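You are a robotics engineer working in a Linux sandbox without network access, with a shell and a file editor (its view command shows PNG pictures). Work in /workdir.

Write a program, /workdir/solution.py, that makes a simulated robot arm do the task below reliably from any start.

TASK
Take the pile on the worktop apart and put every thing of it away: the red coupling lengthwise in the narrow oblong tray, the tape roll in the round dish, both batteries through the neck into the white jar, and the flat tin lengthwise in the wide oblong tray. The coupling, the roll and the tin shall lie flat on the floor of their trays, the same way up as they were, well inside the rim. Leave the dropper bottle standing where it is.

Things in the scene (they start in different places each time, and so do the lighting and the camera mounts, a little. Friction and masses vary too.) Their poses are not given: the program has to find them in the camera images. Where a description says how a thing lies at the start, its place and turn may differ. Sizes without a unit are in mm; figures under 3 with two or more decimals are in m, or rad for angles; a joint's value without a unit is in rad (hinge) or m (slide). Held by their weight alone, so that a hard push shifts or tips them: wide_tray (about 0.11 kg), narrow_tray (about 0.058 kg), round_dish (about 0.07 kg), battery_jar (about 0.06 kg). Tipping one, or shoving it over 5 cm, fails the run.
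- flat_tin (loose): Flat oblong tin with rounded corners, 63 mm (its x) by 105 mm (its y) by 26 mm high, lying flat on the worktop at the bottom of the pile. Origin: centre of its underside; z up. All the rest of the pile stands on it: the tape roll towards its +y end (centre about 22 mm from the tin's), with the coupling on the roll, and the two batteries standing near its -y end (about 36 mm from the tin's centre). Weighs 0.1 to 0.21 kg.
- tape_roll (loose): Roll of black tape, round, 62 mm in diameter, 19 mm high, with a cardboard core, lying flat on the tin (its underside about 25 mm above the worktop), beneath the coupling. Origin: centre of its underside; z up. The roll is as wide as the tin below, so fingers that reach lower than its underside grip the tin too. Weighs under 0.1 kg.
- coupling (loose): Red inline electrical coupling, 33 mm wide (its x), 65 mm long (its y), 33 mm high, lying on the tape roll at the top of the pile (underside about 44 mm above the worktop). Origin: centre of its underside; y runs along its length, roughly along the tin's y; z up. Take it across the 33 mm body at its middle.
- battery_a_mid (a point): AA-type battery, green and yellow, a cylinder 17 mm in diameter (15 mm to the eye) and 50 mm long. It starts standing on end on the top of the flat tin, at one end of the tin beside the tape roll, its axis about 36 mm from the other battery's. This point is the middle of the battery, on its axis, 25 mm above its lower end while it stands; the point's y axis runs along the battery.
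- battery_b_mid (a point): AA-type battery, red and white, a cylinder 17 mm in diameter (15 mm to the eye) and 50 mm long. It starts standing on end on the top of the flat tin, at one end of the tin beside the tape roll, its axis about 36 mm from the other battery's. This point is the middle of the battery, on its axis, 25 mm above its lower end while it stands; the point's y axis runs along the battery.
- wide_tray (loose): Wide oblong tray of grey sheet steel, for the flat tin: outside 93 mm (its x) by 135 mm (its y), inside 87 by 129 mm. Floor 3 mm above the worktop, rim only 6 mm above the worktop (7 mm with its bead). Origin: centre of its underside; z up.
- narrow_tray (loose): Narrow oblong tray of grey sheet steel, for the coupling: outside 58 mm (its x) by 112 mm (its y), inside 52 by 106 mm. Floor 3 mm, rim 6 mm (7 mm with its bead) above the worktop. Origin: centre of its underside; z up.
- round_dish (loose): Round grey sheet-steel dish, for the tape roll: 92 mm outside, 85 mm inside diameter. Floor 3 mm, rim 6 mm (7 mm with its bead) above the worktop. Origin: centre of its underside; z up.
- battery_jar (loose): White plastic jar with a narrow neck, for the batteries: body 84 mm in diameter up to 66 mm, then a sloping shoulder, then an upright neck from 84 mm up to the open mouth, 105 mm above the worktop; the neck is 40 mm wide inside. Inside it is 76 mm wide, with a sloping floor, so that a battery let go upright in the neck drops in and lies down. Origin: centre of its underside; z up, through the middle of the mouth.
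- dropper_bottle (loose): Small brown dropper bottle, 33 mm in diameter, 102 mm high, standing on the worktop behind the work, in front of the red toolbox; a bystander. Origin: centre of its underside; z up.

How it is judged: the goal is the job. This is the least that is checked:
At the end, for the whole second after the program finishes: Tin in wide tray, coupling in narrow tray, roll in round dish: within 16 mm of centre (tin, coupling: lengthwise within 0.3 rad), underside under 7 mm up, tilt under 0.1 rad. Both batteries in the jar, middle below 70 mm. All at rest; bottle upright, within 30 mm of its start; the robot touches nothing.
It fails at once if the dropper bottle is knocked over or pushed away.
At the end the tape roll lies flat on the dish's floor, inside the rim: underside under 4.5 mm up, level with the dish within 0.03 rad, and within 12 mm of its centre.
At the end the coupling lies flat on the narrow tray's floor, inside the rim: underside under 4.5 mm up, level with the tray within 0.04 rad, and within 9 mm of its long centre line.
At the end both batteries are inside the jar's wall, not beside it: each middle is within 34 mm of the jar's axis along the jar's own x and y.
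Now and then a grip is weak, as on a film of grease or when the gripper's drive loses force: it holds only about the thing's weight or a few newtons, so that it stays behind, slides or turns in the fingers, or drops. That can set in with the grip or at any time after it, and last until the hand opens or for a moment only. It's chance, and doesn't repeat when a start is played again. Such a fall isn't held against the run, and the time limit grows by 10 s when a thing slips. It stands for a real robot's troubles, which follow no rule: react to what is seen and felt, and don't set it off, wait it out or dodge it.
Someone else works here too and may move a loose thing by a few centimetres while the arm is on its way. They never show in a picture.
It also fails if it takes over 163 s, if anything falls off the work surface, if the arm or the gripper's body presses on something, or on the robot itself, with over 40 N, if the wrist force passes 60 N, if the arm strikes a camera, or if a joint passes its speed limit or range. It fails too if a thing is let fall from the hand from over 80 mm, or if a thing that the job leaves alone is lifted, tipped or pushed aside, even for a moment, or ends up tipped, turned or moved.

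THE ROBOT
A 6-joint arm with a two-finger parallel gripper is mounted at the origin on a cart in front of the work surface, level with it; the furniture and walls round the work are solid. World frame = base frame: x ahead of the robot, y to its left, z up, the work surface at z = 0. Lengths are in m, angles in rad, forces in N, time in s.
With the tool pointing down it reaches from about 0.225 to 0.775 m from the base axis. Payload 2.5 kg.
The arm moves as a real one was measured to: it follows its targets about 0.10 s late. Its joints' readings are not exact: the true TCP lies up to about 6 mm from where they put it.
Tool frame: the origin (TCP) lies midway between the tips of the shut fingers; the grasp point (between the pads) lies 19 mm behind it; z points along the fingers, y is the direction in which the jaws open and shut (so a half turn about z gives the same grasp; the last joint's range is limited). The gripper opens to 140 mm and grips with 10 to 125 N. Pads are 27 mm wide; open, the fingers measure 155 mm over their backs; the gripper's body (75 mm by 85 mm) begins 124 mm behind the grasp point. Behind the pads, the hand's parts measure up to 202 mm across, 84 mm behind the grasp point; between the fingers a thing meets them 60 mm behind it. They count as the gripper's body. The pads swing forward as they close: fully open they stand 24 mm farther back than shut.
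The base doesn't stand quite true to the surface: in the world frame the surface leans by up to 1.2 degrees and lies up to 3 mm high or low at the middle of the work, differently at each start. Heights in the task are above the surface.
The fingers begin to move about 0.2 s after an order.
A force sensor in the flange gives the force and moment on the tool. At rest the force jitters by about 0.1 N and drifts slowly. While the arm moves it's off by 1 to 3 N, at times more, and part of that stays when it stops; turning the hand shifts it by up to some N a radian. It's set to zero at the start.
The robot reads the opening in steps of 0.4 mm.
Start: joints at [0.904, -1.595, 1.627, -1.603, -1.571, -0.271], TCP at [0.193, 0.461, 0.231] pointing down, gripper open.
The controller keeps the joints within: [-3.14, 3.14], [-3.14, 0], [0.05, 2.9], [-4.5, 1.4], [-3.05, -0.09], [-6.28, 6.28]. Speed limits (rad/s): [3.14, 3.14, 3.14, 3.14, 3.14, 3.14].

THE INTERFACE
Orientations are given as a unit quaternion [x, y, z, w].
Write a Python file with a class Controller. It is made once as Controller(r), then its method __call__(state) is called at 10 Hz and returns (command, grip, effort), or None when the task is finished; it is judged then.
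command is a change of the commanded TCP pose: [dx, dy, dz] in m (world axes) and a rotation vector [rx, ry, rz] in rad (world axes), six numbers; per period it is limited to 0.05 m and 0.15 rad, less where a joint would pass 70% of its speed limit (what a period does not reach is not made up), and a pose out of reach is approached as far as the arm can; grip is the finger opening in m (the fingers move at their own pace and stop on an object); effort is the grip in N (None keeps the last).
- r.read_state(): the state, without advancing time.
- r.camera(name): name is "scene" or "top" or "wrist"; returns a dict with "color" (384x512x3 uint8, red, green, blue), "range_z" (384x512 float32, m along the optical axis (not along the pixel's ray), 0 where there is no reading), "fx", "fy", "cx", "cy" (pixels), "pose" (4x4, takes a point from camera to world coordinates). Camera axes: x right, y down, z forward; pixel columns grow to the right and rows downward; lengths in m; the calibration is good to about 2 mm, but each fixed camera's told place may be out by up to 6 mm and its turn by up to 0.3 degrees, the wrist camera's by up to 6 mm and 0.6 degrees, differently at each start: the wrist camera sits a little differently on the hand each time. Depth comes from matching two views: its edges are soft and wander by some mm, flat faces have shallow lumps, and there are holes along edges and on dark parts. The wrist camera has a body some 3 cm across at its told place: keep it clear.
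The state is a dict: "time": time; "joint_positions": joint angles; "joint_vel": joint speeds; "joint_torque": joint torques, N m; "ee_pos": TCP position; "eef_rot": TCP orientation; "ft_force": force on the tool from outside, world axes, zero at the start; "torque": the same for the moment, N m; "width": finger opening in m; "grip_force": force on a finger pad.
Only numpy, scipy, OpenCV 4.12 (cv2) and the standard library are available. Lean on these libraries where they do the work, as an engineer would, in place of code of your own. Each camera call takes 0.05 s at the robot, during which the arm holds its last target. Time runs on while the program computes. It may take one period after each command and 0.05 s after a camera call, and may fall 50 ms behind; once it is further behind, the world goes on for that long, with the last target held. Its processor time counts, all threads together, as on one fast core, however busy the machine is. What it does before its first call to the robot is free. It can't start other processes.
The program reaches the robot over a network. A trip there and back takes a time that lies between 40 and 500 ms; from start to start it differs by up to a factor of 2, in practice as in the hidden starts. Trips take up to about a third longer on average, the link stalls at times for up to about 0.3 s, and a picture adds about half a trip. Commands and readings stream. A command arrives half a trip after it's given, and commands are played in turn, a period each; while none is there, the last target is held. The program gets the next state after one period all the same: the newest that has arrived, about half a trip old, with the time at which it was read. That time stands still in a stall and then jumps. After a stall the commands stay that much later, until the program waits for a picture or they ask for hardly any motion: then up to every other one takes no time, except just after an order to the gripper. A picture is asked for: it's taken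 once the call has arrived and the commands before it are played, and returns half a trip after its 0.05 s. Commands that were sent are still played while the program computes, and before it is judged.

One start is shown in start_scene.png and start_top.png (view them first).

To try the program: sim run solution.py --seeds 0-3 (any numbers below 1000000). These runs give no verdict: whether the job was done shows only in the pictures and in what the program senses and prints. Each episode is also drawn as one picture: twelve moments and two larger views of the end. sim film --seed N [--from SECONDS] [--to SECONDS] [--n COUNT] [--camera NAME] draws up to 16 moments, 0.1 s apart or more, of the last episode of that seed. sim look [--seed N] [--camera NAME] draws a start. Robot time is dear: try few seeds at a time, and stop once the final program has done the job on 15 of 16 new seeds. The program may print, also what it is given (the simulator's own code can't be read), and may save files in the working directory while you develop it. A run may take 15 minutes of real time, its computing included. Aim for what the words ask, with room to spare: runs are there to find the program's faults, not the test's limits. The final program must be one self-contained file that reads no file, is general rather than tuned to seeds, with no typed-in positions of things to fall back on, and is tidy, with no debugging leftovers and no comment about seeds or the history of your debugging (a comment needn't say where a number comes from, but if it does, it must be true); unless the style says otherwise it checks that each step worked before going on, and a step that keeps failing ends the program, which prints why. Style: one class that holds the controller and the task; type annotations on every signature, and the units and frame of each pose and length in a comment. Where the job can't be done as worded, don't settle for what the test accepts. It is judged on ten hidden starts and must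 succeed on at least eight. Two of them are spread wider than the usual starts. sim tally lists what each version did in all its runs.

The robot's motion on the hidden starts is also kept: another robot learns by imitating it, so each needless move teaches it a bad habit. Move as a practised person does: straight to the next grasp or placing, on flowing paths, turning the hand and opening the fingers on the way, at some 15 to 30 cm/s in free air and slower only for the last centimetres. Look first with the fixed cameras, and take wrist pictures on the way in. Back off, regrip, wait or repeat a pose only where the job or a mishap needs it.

View /workdir/start_scene.png

View /workdir/start_top.png

```bash
cd /workdir; ls -la; sim --help; sim run --help; sim film --help; sim look --help; nproc; python3 -c "import matplotlib; print(matplotlib.__version__)"; python3 -V
```

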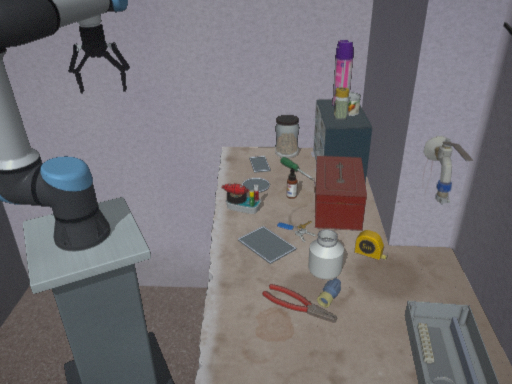

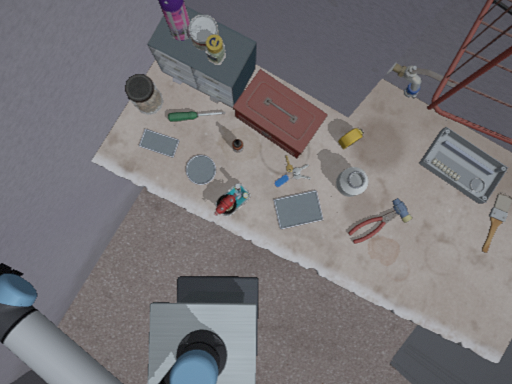

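```text
total 580
drwxr-xr-x  3 agent agent   4096 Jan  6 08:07 .
drwxr-xr-x 23 root  root    4096 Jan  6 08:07 ..
drwxr-xr-x  2 agent agent   4096 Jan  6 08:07 pics
-rw-r--r--  1 agent agent 293416 Jan  1  1970 start_scene.png
-rw-r--r--  1 agent agent 284681 Jan  1  1970 start_top.png
usage: sim [-h] {run,look,film,tally} ...

positional arguments:
  {run,look,film,tally}

options:
  -h, --help            show this help message and exit
usage: sim run [-h] [--seeds SEEDS] [--film] program

positional arguments:
  program

options:
  -h, --help     show this help message and exit
  --seeds SEEDS
  --film
usage: sim film [-h] [--seed SEED] [--from START] [--to STOP] [--n N]
                [--camera CAMERA]

options:
  -h, --help       show this help message and exit
  --seed SEED
  --from START
  --to STOP
  --n N
  --camera CAMERA
usage: sim look [-h] [--seed SEED] [--camera CAMERA]

options:
  -h, --help       show this help message and exit
  --seed SEED
  --camera CAMERA
4
Python 3.13.15
Traceback (most recent call last):
  File "<string>", line 1, in <module>
    import matplotlib; print(matplotlib.__version__)
    ^^^^^^^^^^^^^^^^^
ModuleNotFoundError: No module named 'matplotlib'
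```

```bash
cd /workdir; mkdir -p data; cat > grab.py <<'E'
import numpy as np, pickle, time, os
class Controller:
    def __init__(s,r):
        s.r=r
    def __call__(s,st):
        d={'st':st}
        for n in ['top','scene','wrist']:
            d[n]=s.r.camera(n); print(n,s.r.read_state()['time'])
        d['top2']=s.r.camera('top')
        k=len([f for f in os.listdir('data') if f.startswith('g')])
        pickle.dump(d,open('data/g%d_%d.pkl'%(k,int(abs(d['top']['pose'][0,3])*1e6)),'wb'))
        print(st)
        for n in ['top','scene','wrist']:
            print(n,{k:v for k,v in d[n].items() if k not in('color','range_z')})
        return None
E
time sim run grab.py --seeds 0-1; ls data pics; sim look --seed 2 --camera top; sim tally
```

```text
seed 0: ran (1.92 s)
  peaks (forces smoothed over 0.04 s; joint_speed as a share of its limit): {'wrist_N': 0.02, 'joint_speed': 0.0}
  printed:
    top 0.1167
    scene 0.25
    wrist 0.4417
    {'time': 0.0, 'joint_positions': array([ 0.903696, -1.5945  ,  1.627212, -1.6035  , -1.5708  , -0.27132 ]), 'joint_vel': array([ 0.00111852, -0.00085782, -0.002567  , -0.00116587, -0.0027539 ,
           -0.00011388]), 'joint_torque': array([-8.25900996e-03, -2.27984662e+01, -2.37038410e+01, -2.67351491e+00,
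           -2.79371721e-02,  1.29448673e-02]), 'ee_pos': array([0.19276977, 0.46135035, 0.23119296]), 'eef_rot': array([ 8.32324549e-01,  5.54288593e-01, -3.38592419e-06,  3.04014878e-06]), 'ft_force': array([0., 0., 0.]), 'torque': array([-6.57360591e-05, -9.24927352e-04,  5.59498174e-04]), 'grip_force': 0.0, 'width': 0.13986}
    top {'fx': 456.9615397799119, 'fy': 456.9615397799119, 'cx': 252.13033935936463, 'cy': 191.35212333899878, 'pose': array([[ 0.00266746, -0.99587973,  0.09064465,  0.38280223],
           [-0.99994374, -0.0017257 ,  0.01046642, -0.13358522],
           [-0.01026687, -0.09066747, -0.9958283 ,  1.37396333],
           [ 0.        ,  0.        ,  0.        ,  1.        ]])}
    scene {'fx': 460.38846490090674, 'fy': 460.38846490090674, 'cx': 256.48169437988264, 'cy': 190.30196136531742, 'pose': array([[ 0.89384812, -0.24434884,  0.37593775, -0.0268687 ],
           [-0.44709032, -0.42243282,  0.78845466, -1.20474968],
           [-0.03384954, -0.87283684, -0.48683679,  0.71784167],
           [ 0.        ,  0.        ,  0.        ,  1.        ]])}
    wrist {'fx': 346.34603701726627, 'fy': 346.34603701726627, 'cx': 254.01080121589752, 'cy': 188.52084180713416, 'pose': array([[ 9.22528954e-01, -3.76143598e-01, -8.63500046e-02,
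             2.19521580e-01],
           [-3.85927743e-01, -8.98950681e-01, -2.07237664e-01,
             5.32188925e-01],
           [ 3.26725258e-04,  2.24507608e-01, -9.74472281e-01,
             4.54581365e-01],
           [ 0.00000000e+00,  0.00000000e+00,  0.00000000e+00,
             1.00000000e+00]])}
seed 1: ran (1.82 s)
  peaks (forces smoothed over 0.04 s; joint_speed as a share of its limit): {'wrist_N': 0.02, 'joint_speed': 0.0}
  printed:
    top 0.1
    scene 0.2167
    wrist 0.3667
    {'time': 0.0, 'joint_positions': array([ 0.903696, -1.5945  ,  1.6272  , -1.603512, -1.5708  , -0.271296]), 'joint_vel': array([-0.00073809,  0.00040709, -0.00293732,  0.00025901,  0.00197392,
            0.00234029]), 'joint_torque': array([-4.38964312e-01, -2.19897047e+01, -2.37334316e+01, -2.70572437e+00,
           -1.97811236e-03,  3.01634864e-02]), 'ee_pos': array([0.19277497, 0.46135696, 0.23120006]), 'eef_rot': array([ 8.32331201e-01,  5.54278605e-01,  8.01919927e-06, -6.91297028e-07]), 'ft_force': array([0., 0., 0.]), 'torque': array([0.01072043, 0.00714654, 0.00403958]), 'grip_force': 0.0, 'width': 0.13986}
    top {'fx': 456.9615397799119, 'fy': 456.9615397799119, 'cx': 252.13033935936463, 'cy': 191.35212333899878, 'pose': array([[-0.01919354, -0.9985694 ,  0.04990743,  0.40474746],
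           [-0.99979867,  0.01887716, -0.00680298, -0.12748394],
           [ 0.00585114, -0.05002796, -0.99873068,  1.36815023],
           [ 0.        ,  0.        ,  0.        ,  1.        ]])}
    scene {'fx': 460.38846490090674, 'fy': 460.38846490090674, 'cx': 256.48169437988264, 'cy': 190.30196136531742, 'pose': array([[ 0.89488452, -0.23739136,  0.37792465,  0.00121241],
           [-0.44598044, -0.44373467,  0.77730366, -1.1775055 ],
           [-0.0168269 , -0.86414402, -0.50296319,  0.73874293],
           [ 0.        ,  0.        ,  0.        ,  1.        ]])}
    wrist {'fx': 346.34603701726627, 'fy': 346.34603701726627, 'cx': 254.01080121589752, 'cy': 188.52084180713416, 'pose': array([[ 9.22528953e-01, -3.76143612e-01, -8.63499514e-02,
             2.19518936e-01],
           [-3.85927745e-01, -8.98950667e-01, -2.07237722e-01,
             5.32190308e-01],
           [ 3.26799070e-04,  2.24507641e-01, -9.74472274e-01,
             4.54585258e-01],
           [ 0.00000000e+00,  0.00000000e+00,  0.00000000e+00,
             1.00000000e+00]])}
2 run
data:
g0_404747.pkl
g1_382802.pkl

pics:
picture: /workdir/pics/look_1.png
version 1, grab.py: 2 runs, on seeds 0-1; peak wrist force 0 N, highest fall 0 mm, largest shift of a thing to be left alone 0 mm
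The program as it stands hasn't run.

real	0m7.614s
user	0m0.024s
sys	0m0.004s
```

```bash
cd /workdir; cat > viz.py <<'E'
import numpy as np, pickle, cv2, sys, glob
def cloud(c):
    z=c['range_z'].astype(float); v,u=np.mgrid[:384,:512]
    p=np.stack([(u-c['cx'])/c['fx']*z,(v-c['cy'])/c['fy']*z,z],-1)
    return p@c['pose'][:3,:3].T+c['pose'][:3,3]
def hm(c,lo=-0.02,hi=0.11):
    P=cloud(c); h=np.clip((P[...,2]-lo)/(hi-lo),0,1)
    im=cv2.applyColorMap((h*255).astype(np.uint8),cv2.COLORMAP_TURBO); im[c['range_z']==0]=0
    return im
if __name__=='__main__':
    d=pickle.load(open(sys.argv[1],'rb'))
    rows=[]
    for n,(a,b,c_,e) in [('top',(60,280,110,410)),('scene',(110,330,150,450))]:
        c=d[n]
        rows.append(np.hstack([cv2.resize(x[a:b,c_:e],None,fx=3,fy=3,interpolation=cv2.INTER_CUBIC) for x in (c['color'][...,::-1],hm(c))]))
    cv2.imwrite('v.png',np.vstack(rows))
    cv2.imwrite('w.png',np.hstack([d['wrist']['color'][...,::-1],hm(d['wrist'])]))
E
python3 viz.py data/g1_382802.pkl
```

View /workdir/v.png

View /workdir/w.png

View /workdir/pics/look_1.png

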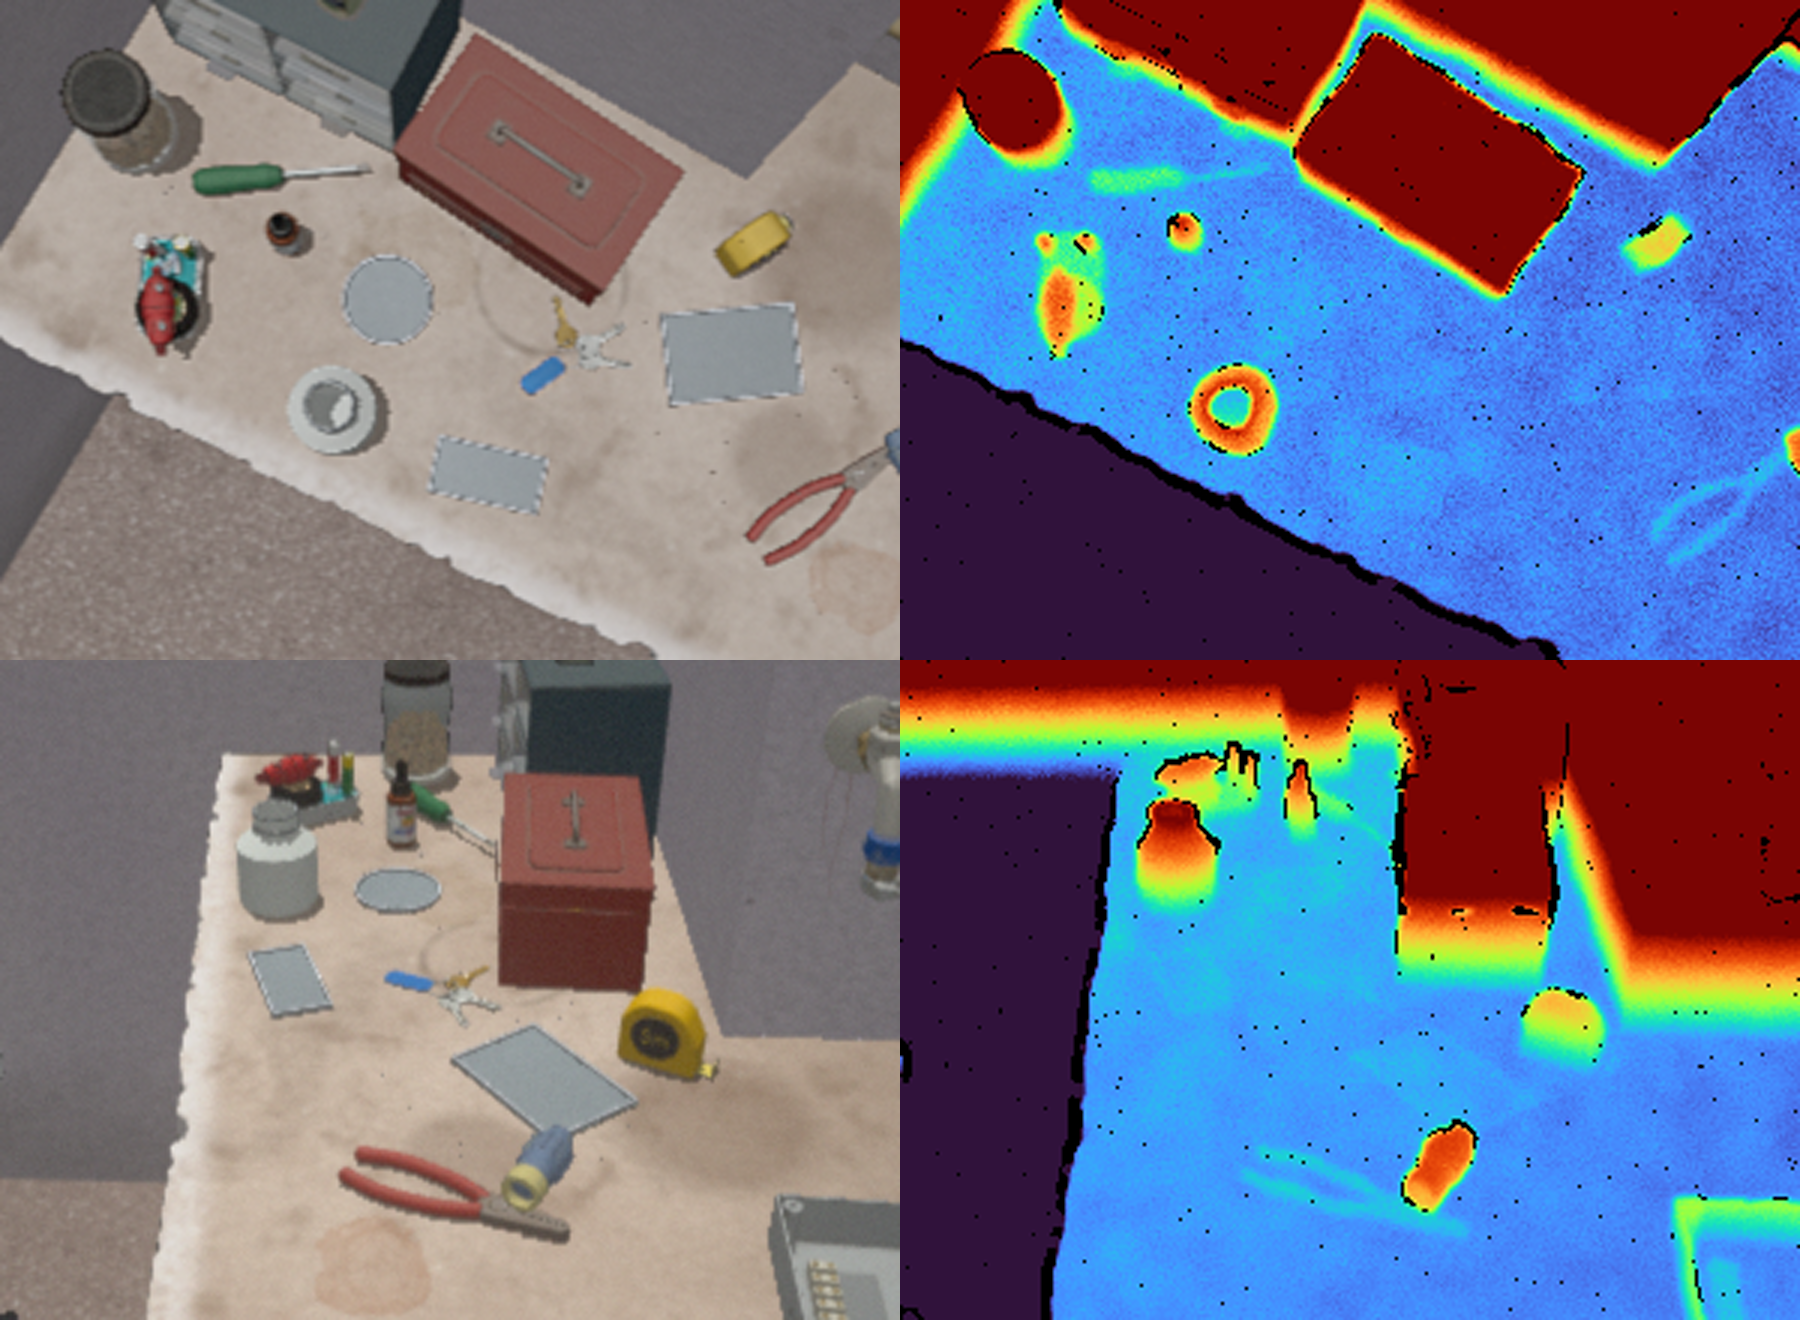

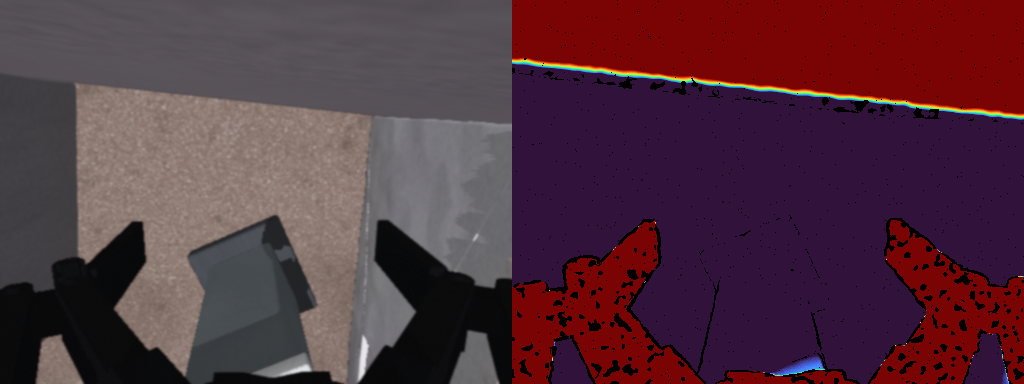

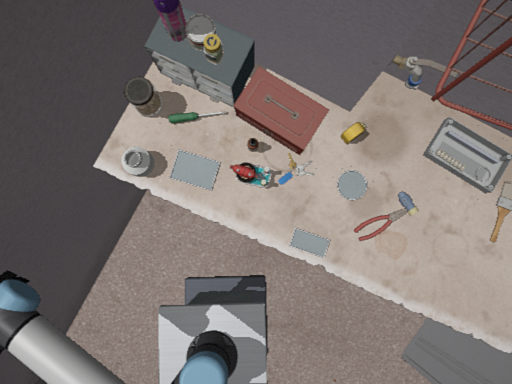

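```bash
cd /workdir; sim run grab.py --seeds 2-11 | grep -E "^seed|^    (top|scene|wrist) [0-9]"| paste - - - -; cat > ortho.py <<'E'
from viz import *
def ortho(c,z=0.0,res=0.002,x0=0.15,x1=0.95,y0=-0.7,y1=0.45):
    X,Y=np.meshgrid(np.arange(x1,x0,-res),np.arange(y1,y0,-res),indexing='ij')
    P=np.stack([X,Y,np.full_like(X,z)],-1); q=(P-c['pose'][:3,3])@c['pose'][:3,:3]
    u=(q[...,0]/q[...,2]*c['fx']+c['cx']).astype('f');v=(q[...,1]/q[...,2]*c['fy']+c['cy']).astype('f')
    return cv2.remap(np.ascontiguousarray(c['color'][...,::-1]),u,v,cv2.INTER_CUBIC)
if __name__=='__main__':
    ims=[]
    for f in sorted(glob.glob('data/g*')):
        d=pickle.load(open(f,'rb')); im=ortho(d['top'])
        for r in (0.225,0.5,0.775): cv2.circle(im,(225,475),int(r/.002),(0,255,0),1)
        cv2.putText(im,f[5:],(5,20),0,.6,(0,255,255))
        ims.append(im)
    cv2.imwrite('v.png',np.vstack([np.hstack(ims[i:i+3]) for i in range(0,12,3)]))
E
python3 ortho.py
```

View /workdir/v.png

```text
seed 2: ran (1.92 s)	    top 0.2083	    scene 0.3417	    wrist 0.4667
seed 3: ran (1.75 s)	    top 0.1	    scene 0.2083	    wrist 0.325
seed 4: ran (1.76 s)	    top 0.0917	    scene 0.2083	    wrist 0.325
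seed 5: ran (2.06 s)	    top 0.1	    scene 0.4583	    wrist 0.6
seed 6: ran (1.84 s)	    top 0.1	    scene 0.2667	    wrist 0.3917
seed 7: ran (1.8 s)	    top 0.1	    scene 0.2167	    wrist 0.3417
seed 8: ran (1.77 s)	    top 0.1	    scene 0.225	    wrist 0.3333
seed 9: ran (1.8 s)	    top 0.1	    scene 0.2167	    wrist 0.35
seed 10: ran (1.77 s)	    top 0.1	    scene 0.2083	    wrist 0.3417
seed 11: ran (1.77 s)	    top 0.1	    scene 0.2167	    wrist 0.3333
```

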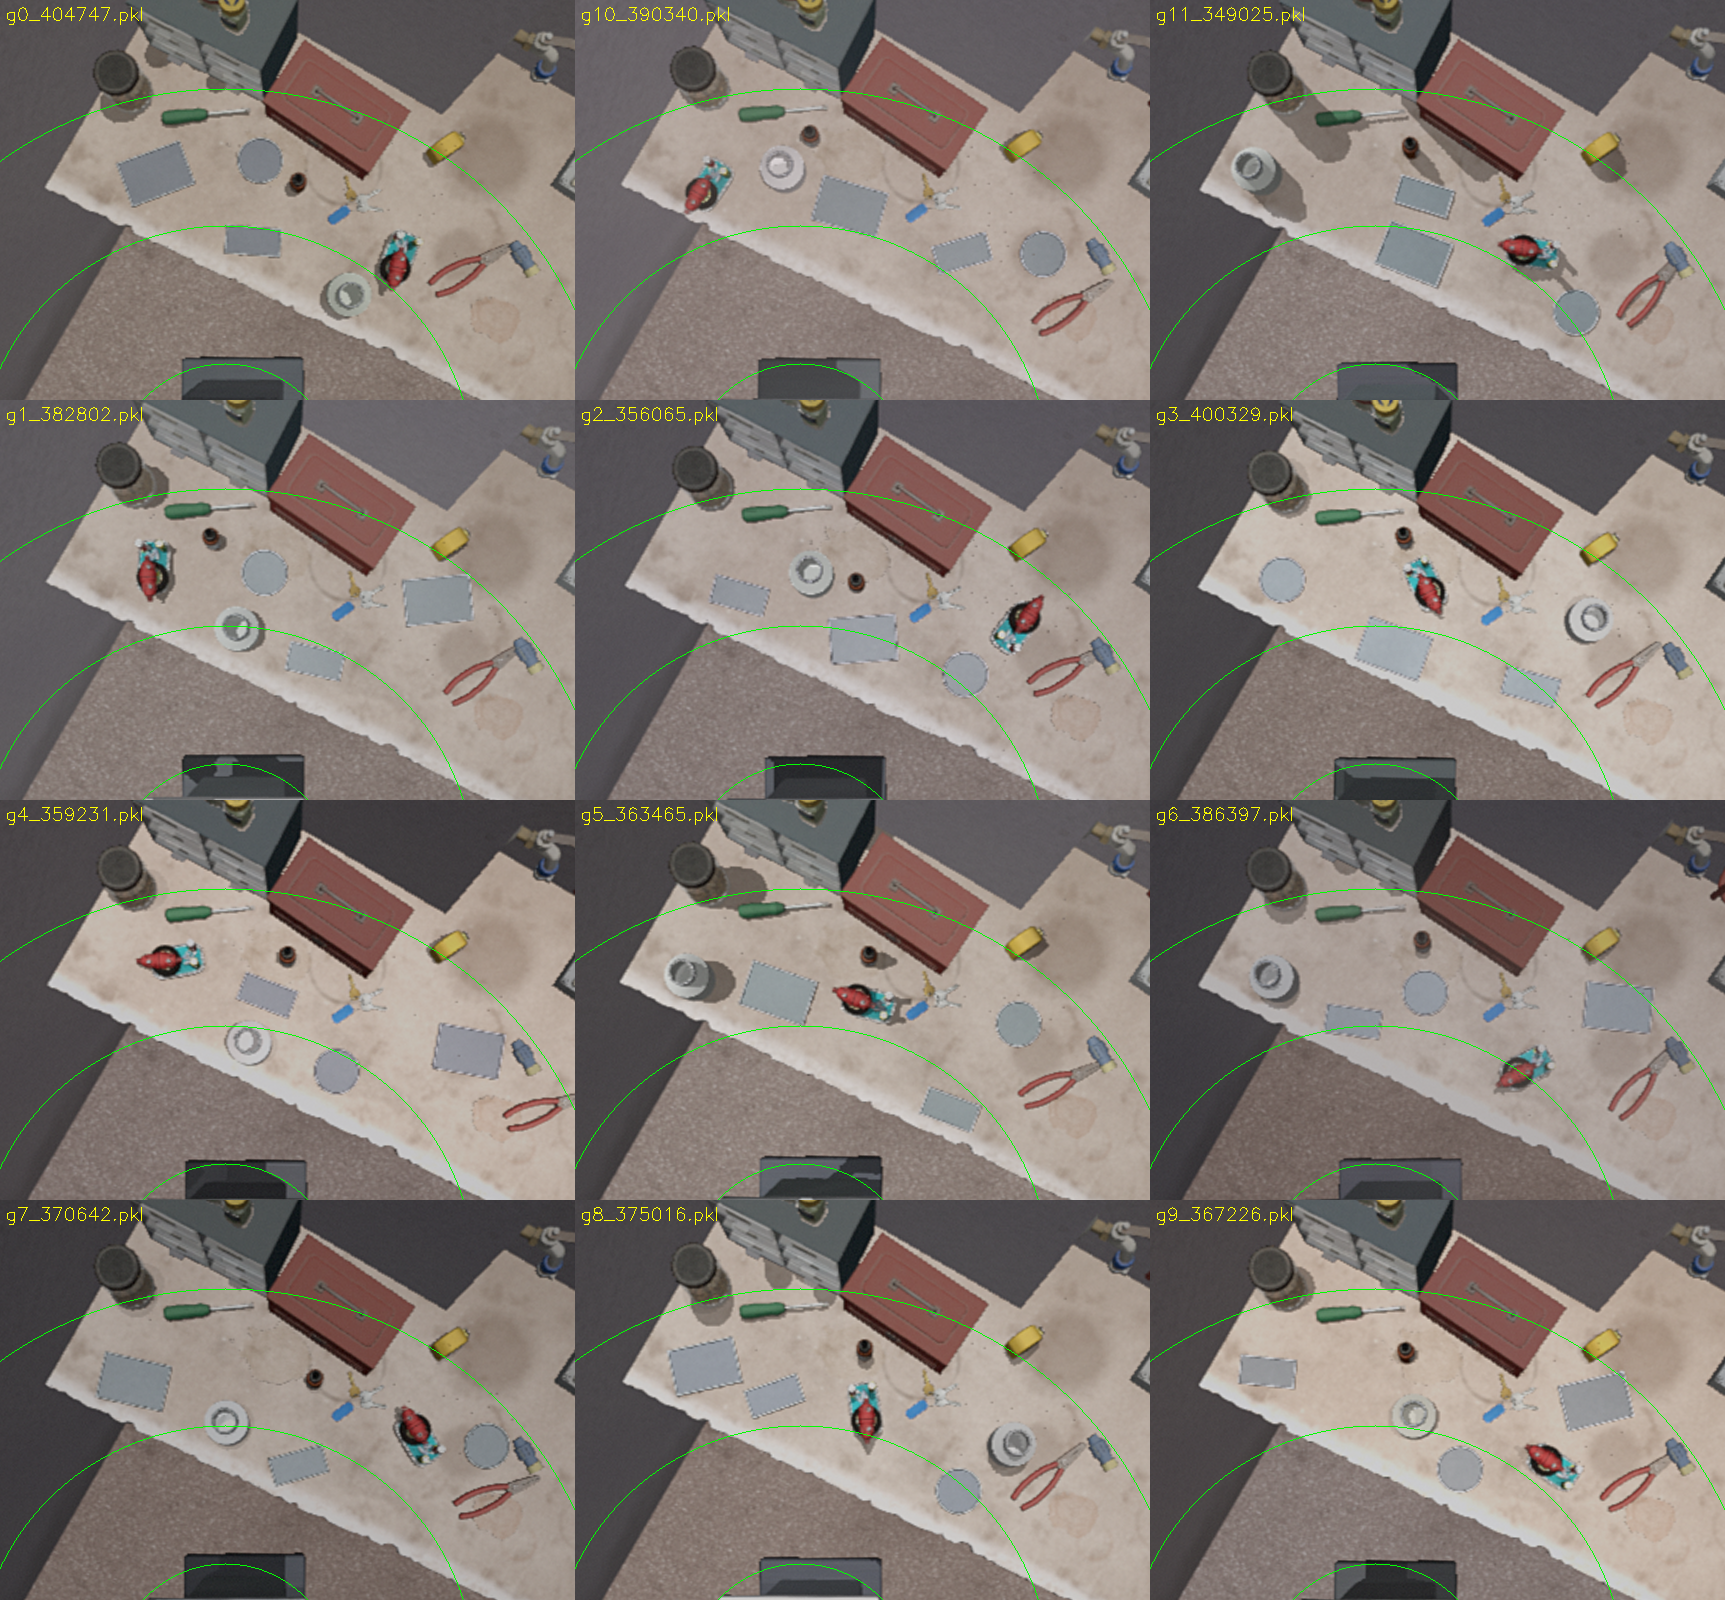

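```bash
cd /workdir; cat > fing.py <<'E'
from viz import *
from scipy.spatial.transform import Rotation as R
ims=[]
for f in sorted(glob.glob('data/g*')):
    d=pickle.load(open(f,'rb')); c=d['wrist']; st=d['st']
    T=np.eye(4);T[:3,:3]=R.from_quat(st['eef_rot']).as_matrix();T[:3,3]=st['ee_pos']
    M=np.linalg.inv(T)@c['pose']
    c2=dict(c,pose=M); P=cloud(c2)*1000; ok=(c['range_z']>0)&(c['range_z']<.3)
    s=''
    for sg in(-1,1):
        m=ok&(P[...,1]*sg>55)&(P[...,2]>-50)&(c['color'].max(-1)<40); p=P[m]
        s+=' n%d x %s y %s z %s'%(len(p),np.percentile(p[:,0],[2,98]).round(1),np.percentile(p[:,1],[2,98]).round(1),np.percentile(p[:,2],[98]).round(1))
    print(f[5:8],s)
    if len(ims)<3:
        g=np.clip(c['color'][190:330,:,::-1].astype(int)*3,0,255).astype('u1')
        z=cv2.applyColorMap(np.clip((c['range_z'][190:330]-.12)/.12*255,0,255).astype('u1'),cv2.COLORMAP_TURBO)
        ims.append(cv2.resize(np.vstack([g,z]),None,fx=3,fy=2,interpolation=0))
print(M.round(5))
cv2.imwrite('v.png',np.vstack(ims))
def fk(q,d,a):
    al=[np.pi/2,0,0,np.pi/2,-np.pi/2,0];T=np.eye(4)
    for i in range(6):
        ct,s_,ca,sa=np.cos(q[i]),np.sin(q[i]),np.cos(al[i]),np.sin(al[i])
        T=T@np.array([[ct,-s_*ca,s_*sa,a[i]*ct],[s_,ct*ca,-ct*sa,a[i]*s_],[0,sa,ca,d[i]],[0,0,0,1]])
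    return T
print(T.round(4))
print(fk(st['joint_positions'],[.1625,0,0,.1333,.0997,.0996],[0,-.425,-.3922,0,0,0]).round(4))
print(fk(st['joint_positions'],[.089159,0,0,.10915,.09465,.0823],[0,-.425,-.39225,0,0,0]).round(4))
E
python3 fing.py
```

View /workdir/v.png

```text
g0_  n710 x [-12.7  11.3] y [-88.3 -73.6] z [-26.4] n658 x [-16.9  11.9] y [65.  72.1] z [-26.]
g10  n793 x [-17.   10.7] y [-84.4 -73.4] z [-21.] n882 x [-24.6  11.2] y [65.6 80.8] z [7.8]
g11  n744 x [-15.8   9.7] y [-74.5 -67.7] z [-20.2] n858 x [-26.5   9.6] y [71.3 86.7] z [-5.1]
g1_  n615 x [-19.2  10.7] y [-79.8 -67.9] z [-21.4] n722 x [-28.3  11. ] y [70.8 85.9] z [-14.3]
g2_  n620 x [-15.4  14.4] y [-111.4  -69.5] z [-17.1] n747 x [-24.6  14.4] y [69.5 82.9] z [-7.3]
g3_  n704 x [-9.1 14.9] y [-75.4 -69.5] z [-22.7] n872 x [-19.1  15.8] y [69.4 81.5] z [-10.7]
g4_  n674 x [-4.9 18.9] y [-79.7 -67.9] z [-25.7] n807 x [-17.5  18.4] y [70.9 85.5] z [-1.]
g5_  n679 x [-15.3  10.5] y [-76.6 -68.2] z [-23.7] n782 x [-24.3   9.9] y [70.2 83.1] z [-10.2]
g6_  n490 x [-10.8  13.8] y [-79.8 -67.8] z [-29.4] n539 x [-23.9  14.1] y [71.  88.5] z [-2.5]
g7_  n636 x [-12.9  13.4] y [-105.9  -70.8] z [-19.3] n681 x [-21.2  13.9] y [68.  88.9] z [1.1]
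g8_  n400 x [-11.1  13.8] y [-72.9 -67.6] z [-30.1] n772 x [-23.5  14.3] y [72.4 87.3] z [0.2]
g9_  n678 x [-11.5  13.2] y [-77.1 -71.4] z [-27.3] n713 x [-23.4  12.4] y [67.4 83.1] z [1.]
[[-4.1000e-04 -9.7447e-01 -2.2451e-01  7.5670e-02]
 [ 1.0000e+00 -4.7000e-04  2.3000e-04 -2.6300e-03]
 [-3.3000e-04 -2.2451e-01  9.7447e-01 -2.2338e-01]
 [ 0.0000e+00  0.0000e+00  0.0000e+00  1.0000e+00]]
[[ 0.3856  0.9227 -0.      0.1928]
 [ 0.9227 -0.3856  0.      0.4614]
 [ 0.     -0.     -1.      0.2312]
 [ 0.      0.      0.      1.    ]]
[[-0.9227  0.3856  0.     -0.1933]
 [ 0.3856  0.9227 -0.     -0.4608]
 [-0.     -0.     -1.      0.475 ]
 [ 0.      0.      0.      1.    ]]
[[-0.9227  0.3856  0.     -0.2091]
 [ 0.3856  0.9227 -0.     -0.442 ]
 [-0.     -0.     -1.      0.4189]
 [ 0.      0.      0.      1.    ]]
```

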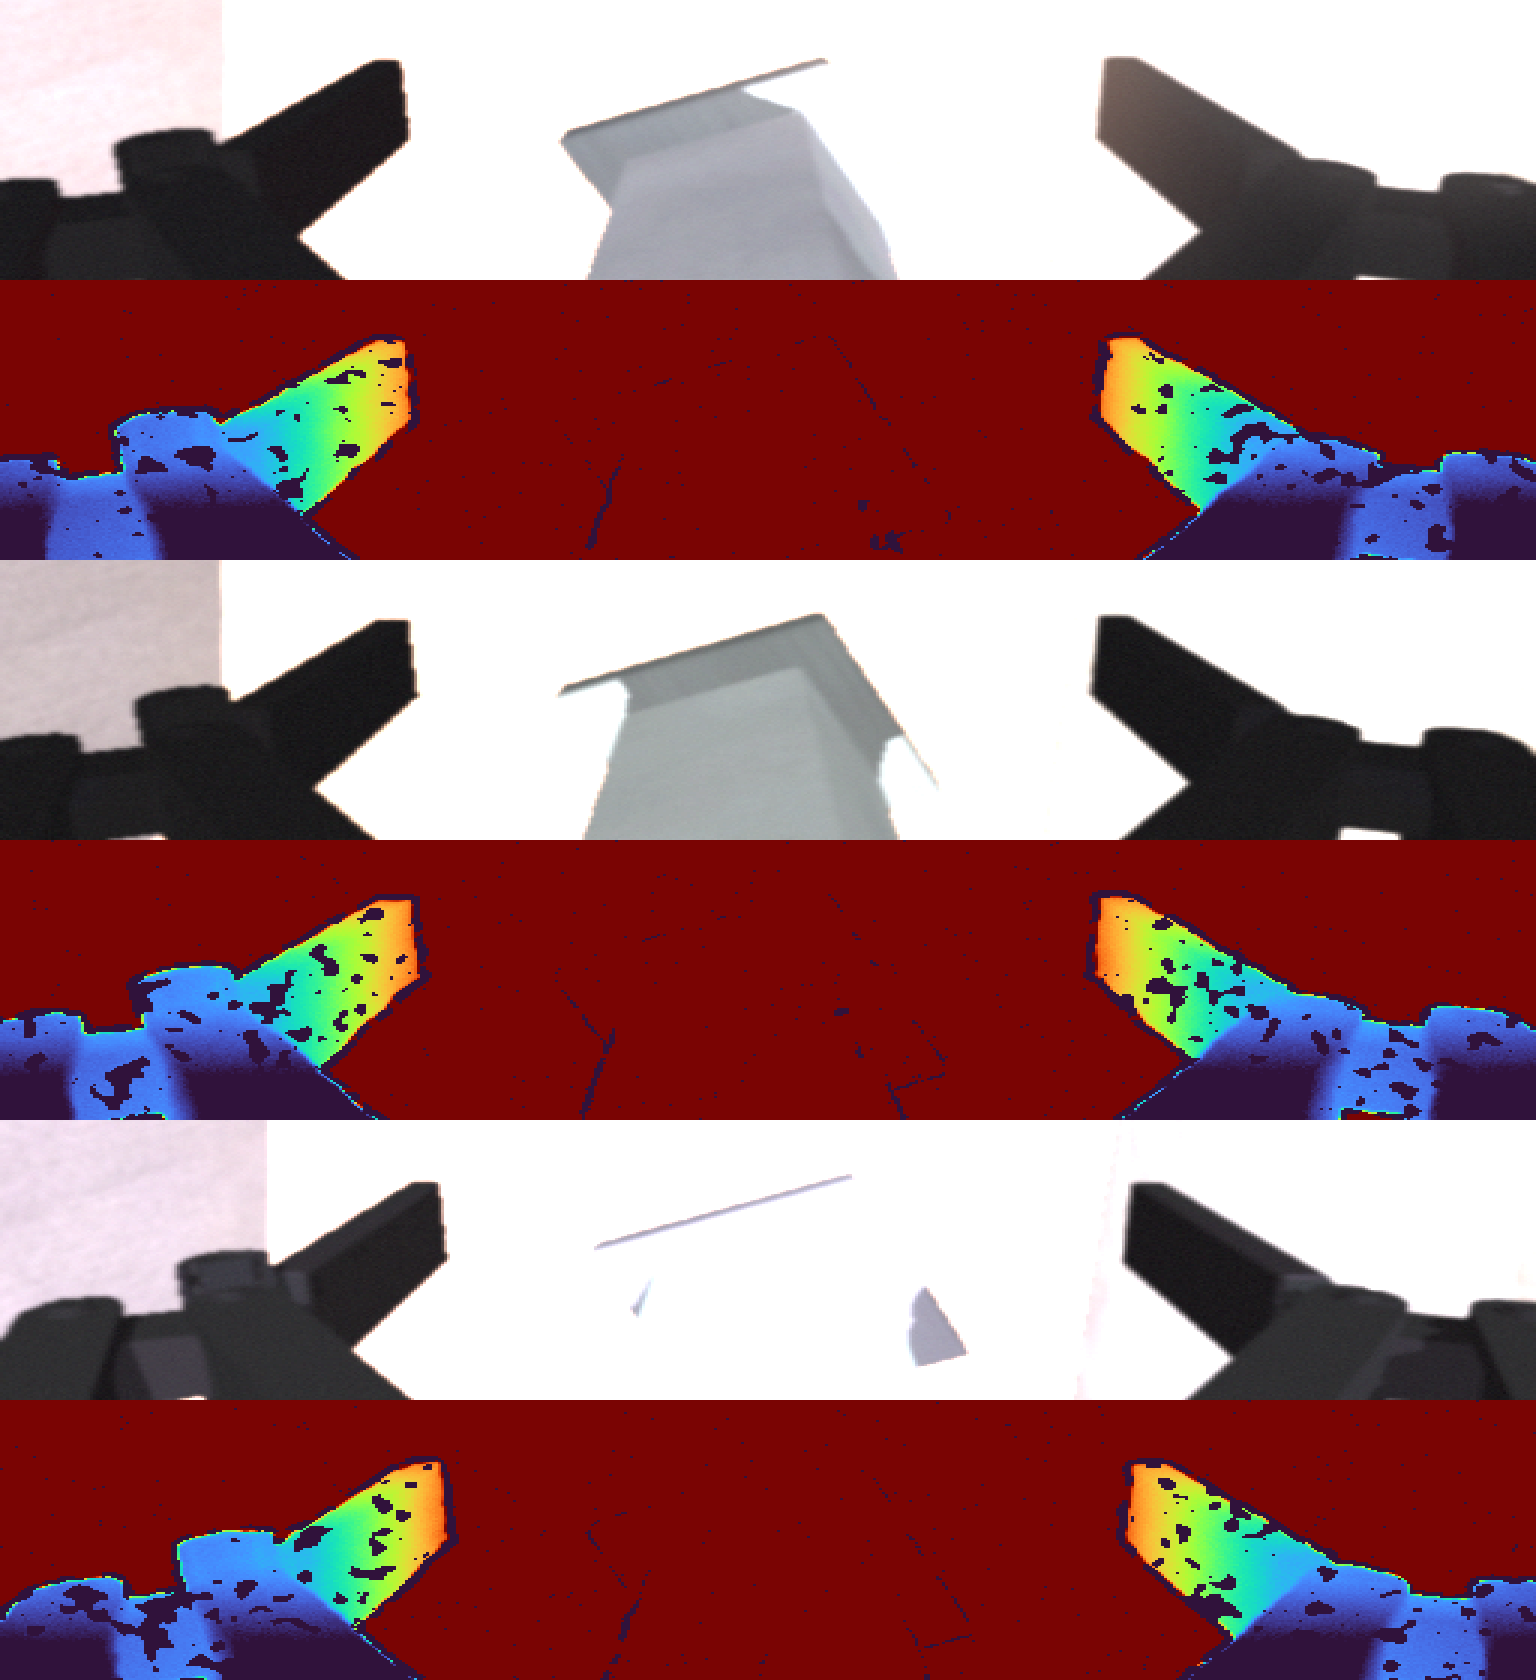

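```bash
cd /workdir; cat > t1.py <<'E'
from ortho import *
ims=[]
for f in sorted(glob.glob('data/g*'))[:6]:
    d=pickle.load(open(f,'rb')); c=d['top']
    P=cloud(c); r=np.hypot(P[...,0],P[...,1]); m=(c['range_z']>0)&(abs(P[...,2])<.03)&(r>.35)&(r<.8)
    p=P[m]; k=np.ones(len(p),bool)
    for t in(.01,.005,.004):
        A=np.c_[p[:,:2],np.ones(len(p))]; w=np.linalg.lstsq(A[k],p[k,2],rcond=None)[0]; e=p[:,2]-A@w; k=abs(e)<t
    print(f,w.round(4),'z@mid',(w@[.55,-.1,1]).round(4),e[k].std().round(4),np.median(c['color'][m],0))
    im=ortho(c).astype('f')[50:350,20:560]; L=np.log(im+8); 
    br=L[...,0]-L[...,2]; mm=np.log(np.median(c['color'][m],0)+8); br-=mm[2]-mm[0]
    ims.append(np.hstack([im.astype('u1'),cv2.applyColorMap(np.clip((br+.2)/.7*255,0,255).astype('u1'),cv2.COLORMAP_TURBO), cv2.applyColorMap(np.clip((L.mean(-1)-mm.mean()+.7)/1.2*255,0,255).astype('u1'),cv2.COLORMAP_TURBO)]))
cv2.imwrite('v.png',np.vstack(ims))
E
python3 t1.py
```

View /workdir/v.png

```text
data/g0_404747.pkl [-0.0174  0.0028  0.0073] z@mid -0.0026 0.0021 [170. 157. 144.]
data/g10_390340.pkl [-0.0105  0.0102  0.0125] z@mid 0.0057 0.0021 [177. 163. 154.]
data/g11_349025.pkl [ 0.004  -0.0061 -0.0046] z@mid -0.0018 0.0021 [172. 160. 151.]
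data/g1_382802.pkl [0.0016 0.0107 0.0041] z@mid 0.0039 0.0021 [174. 162. 154.]
data/g2_356065.pkl [ 0.0209  0.0012 -0.0131] z@mid -0.0018 0.0021 [175. 163. 156.]
data/g3_400329.pkl [-0.0139 -0.0031  0.0055] z@mid -0.0018 0.0021 [194. 182. 173.]
```

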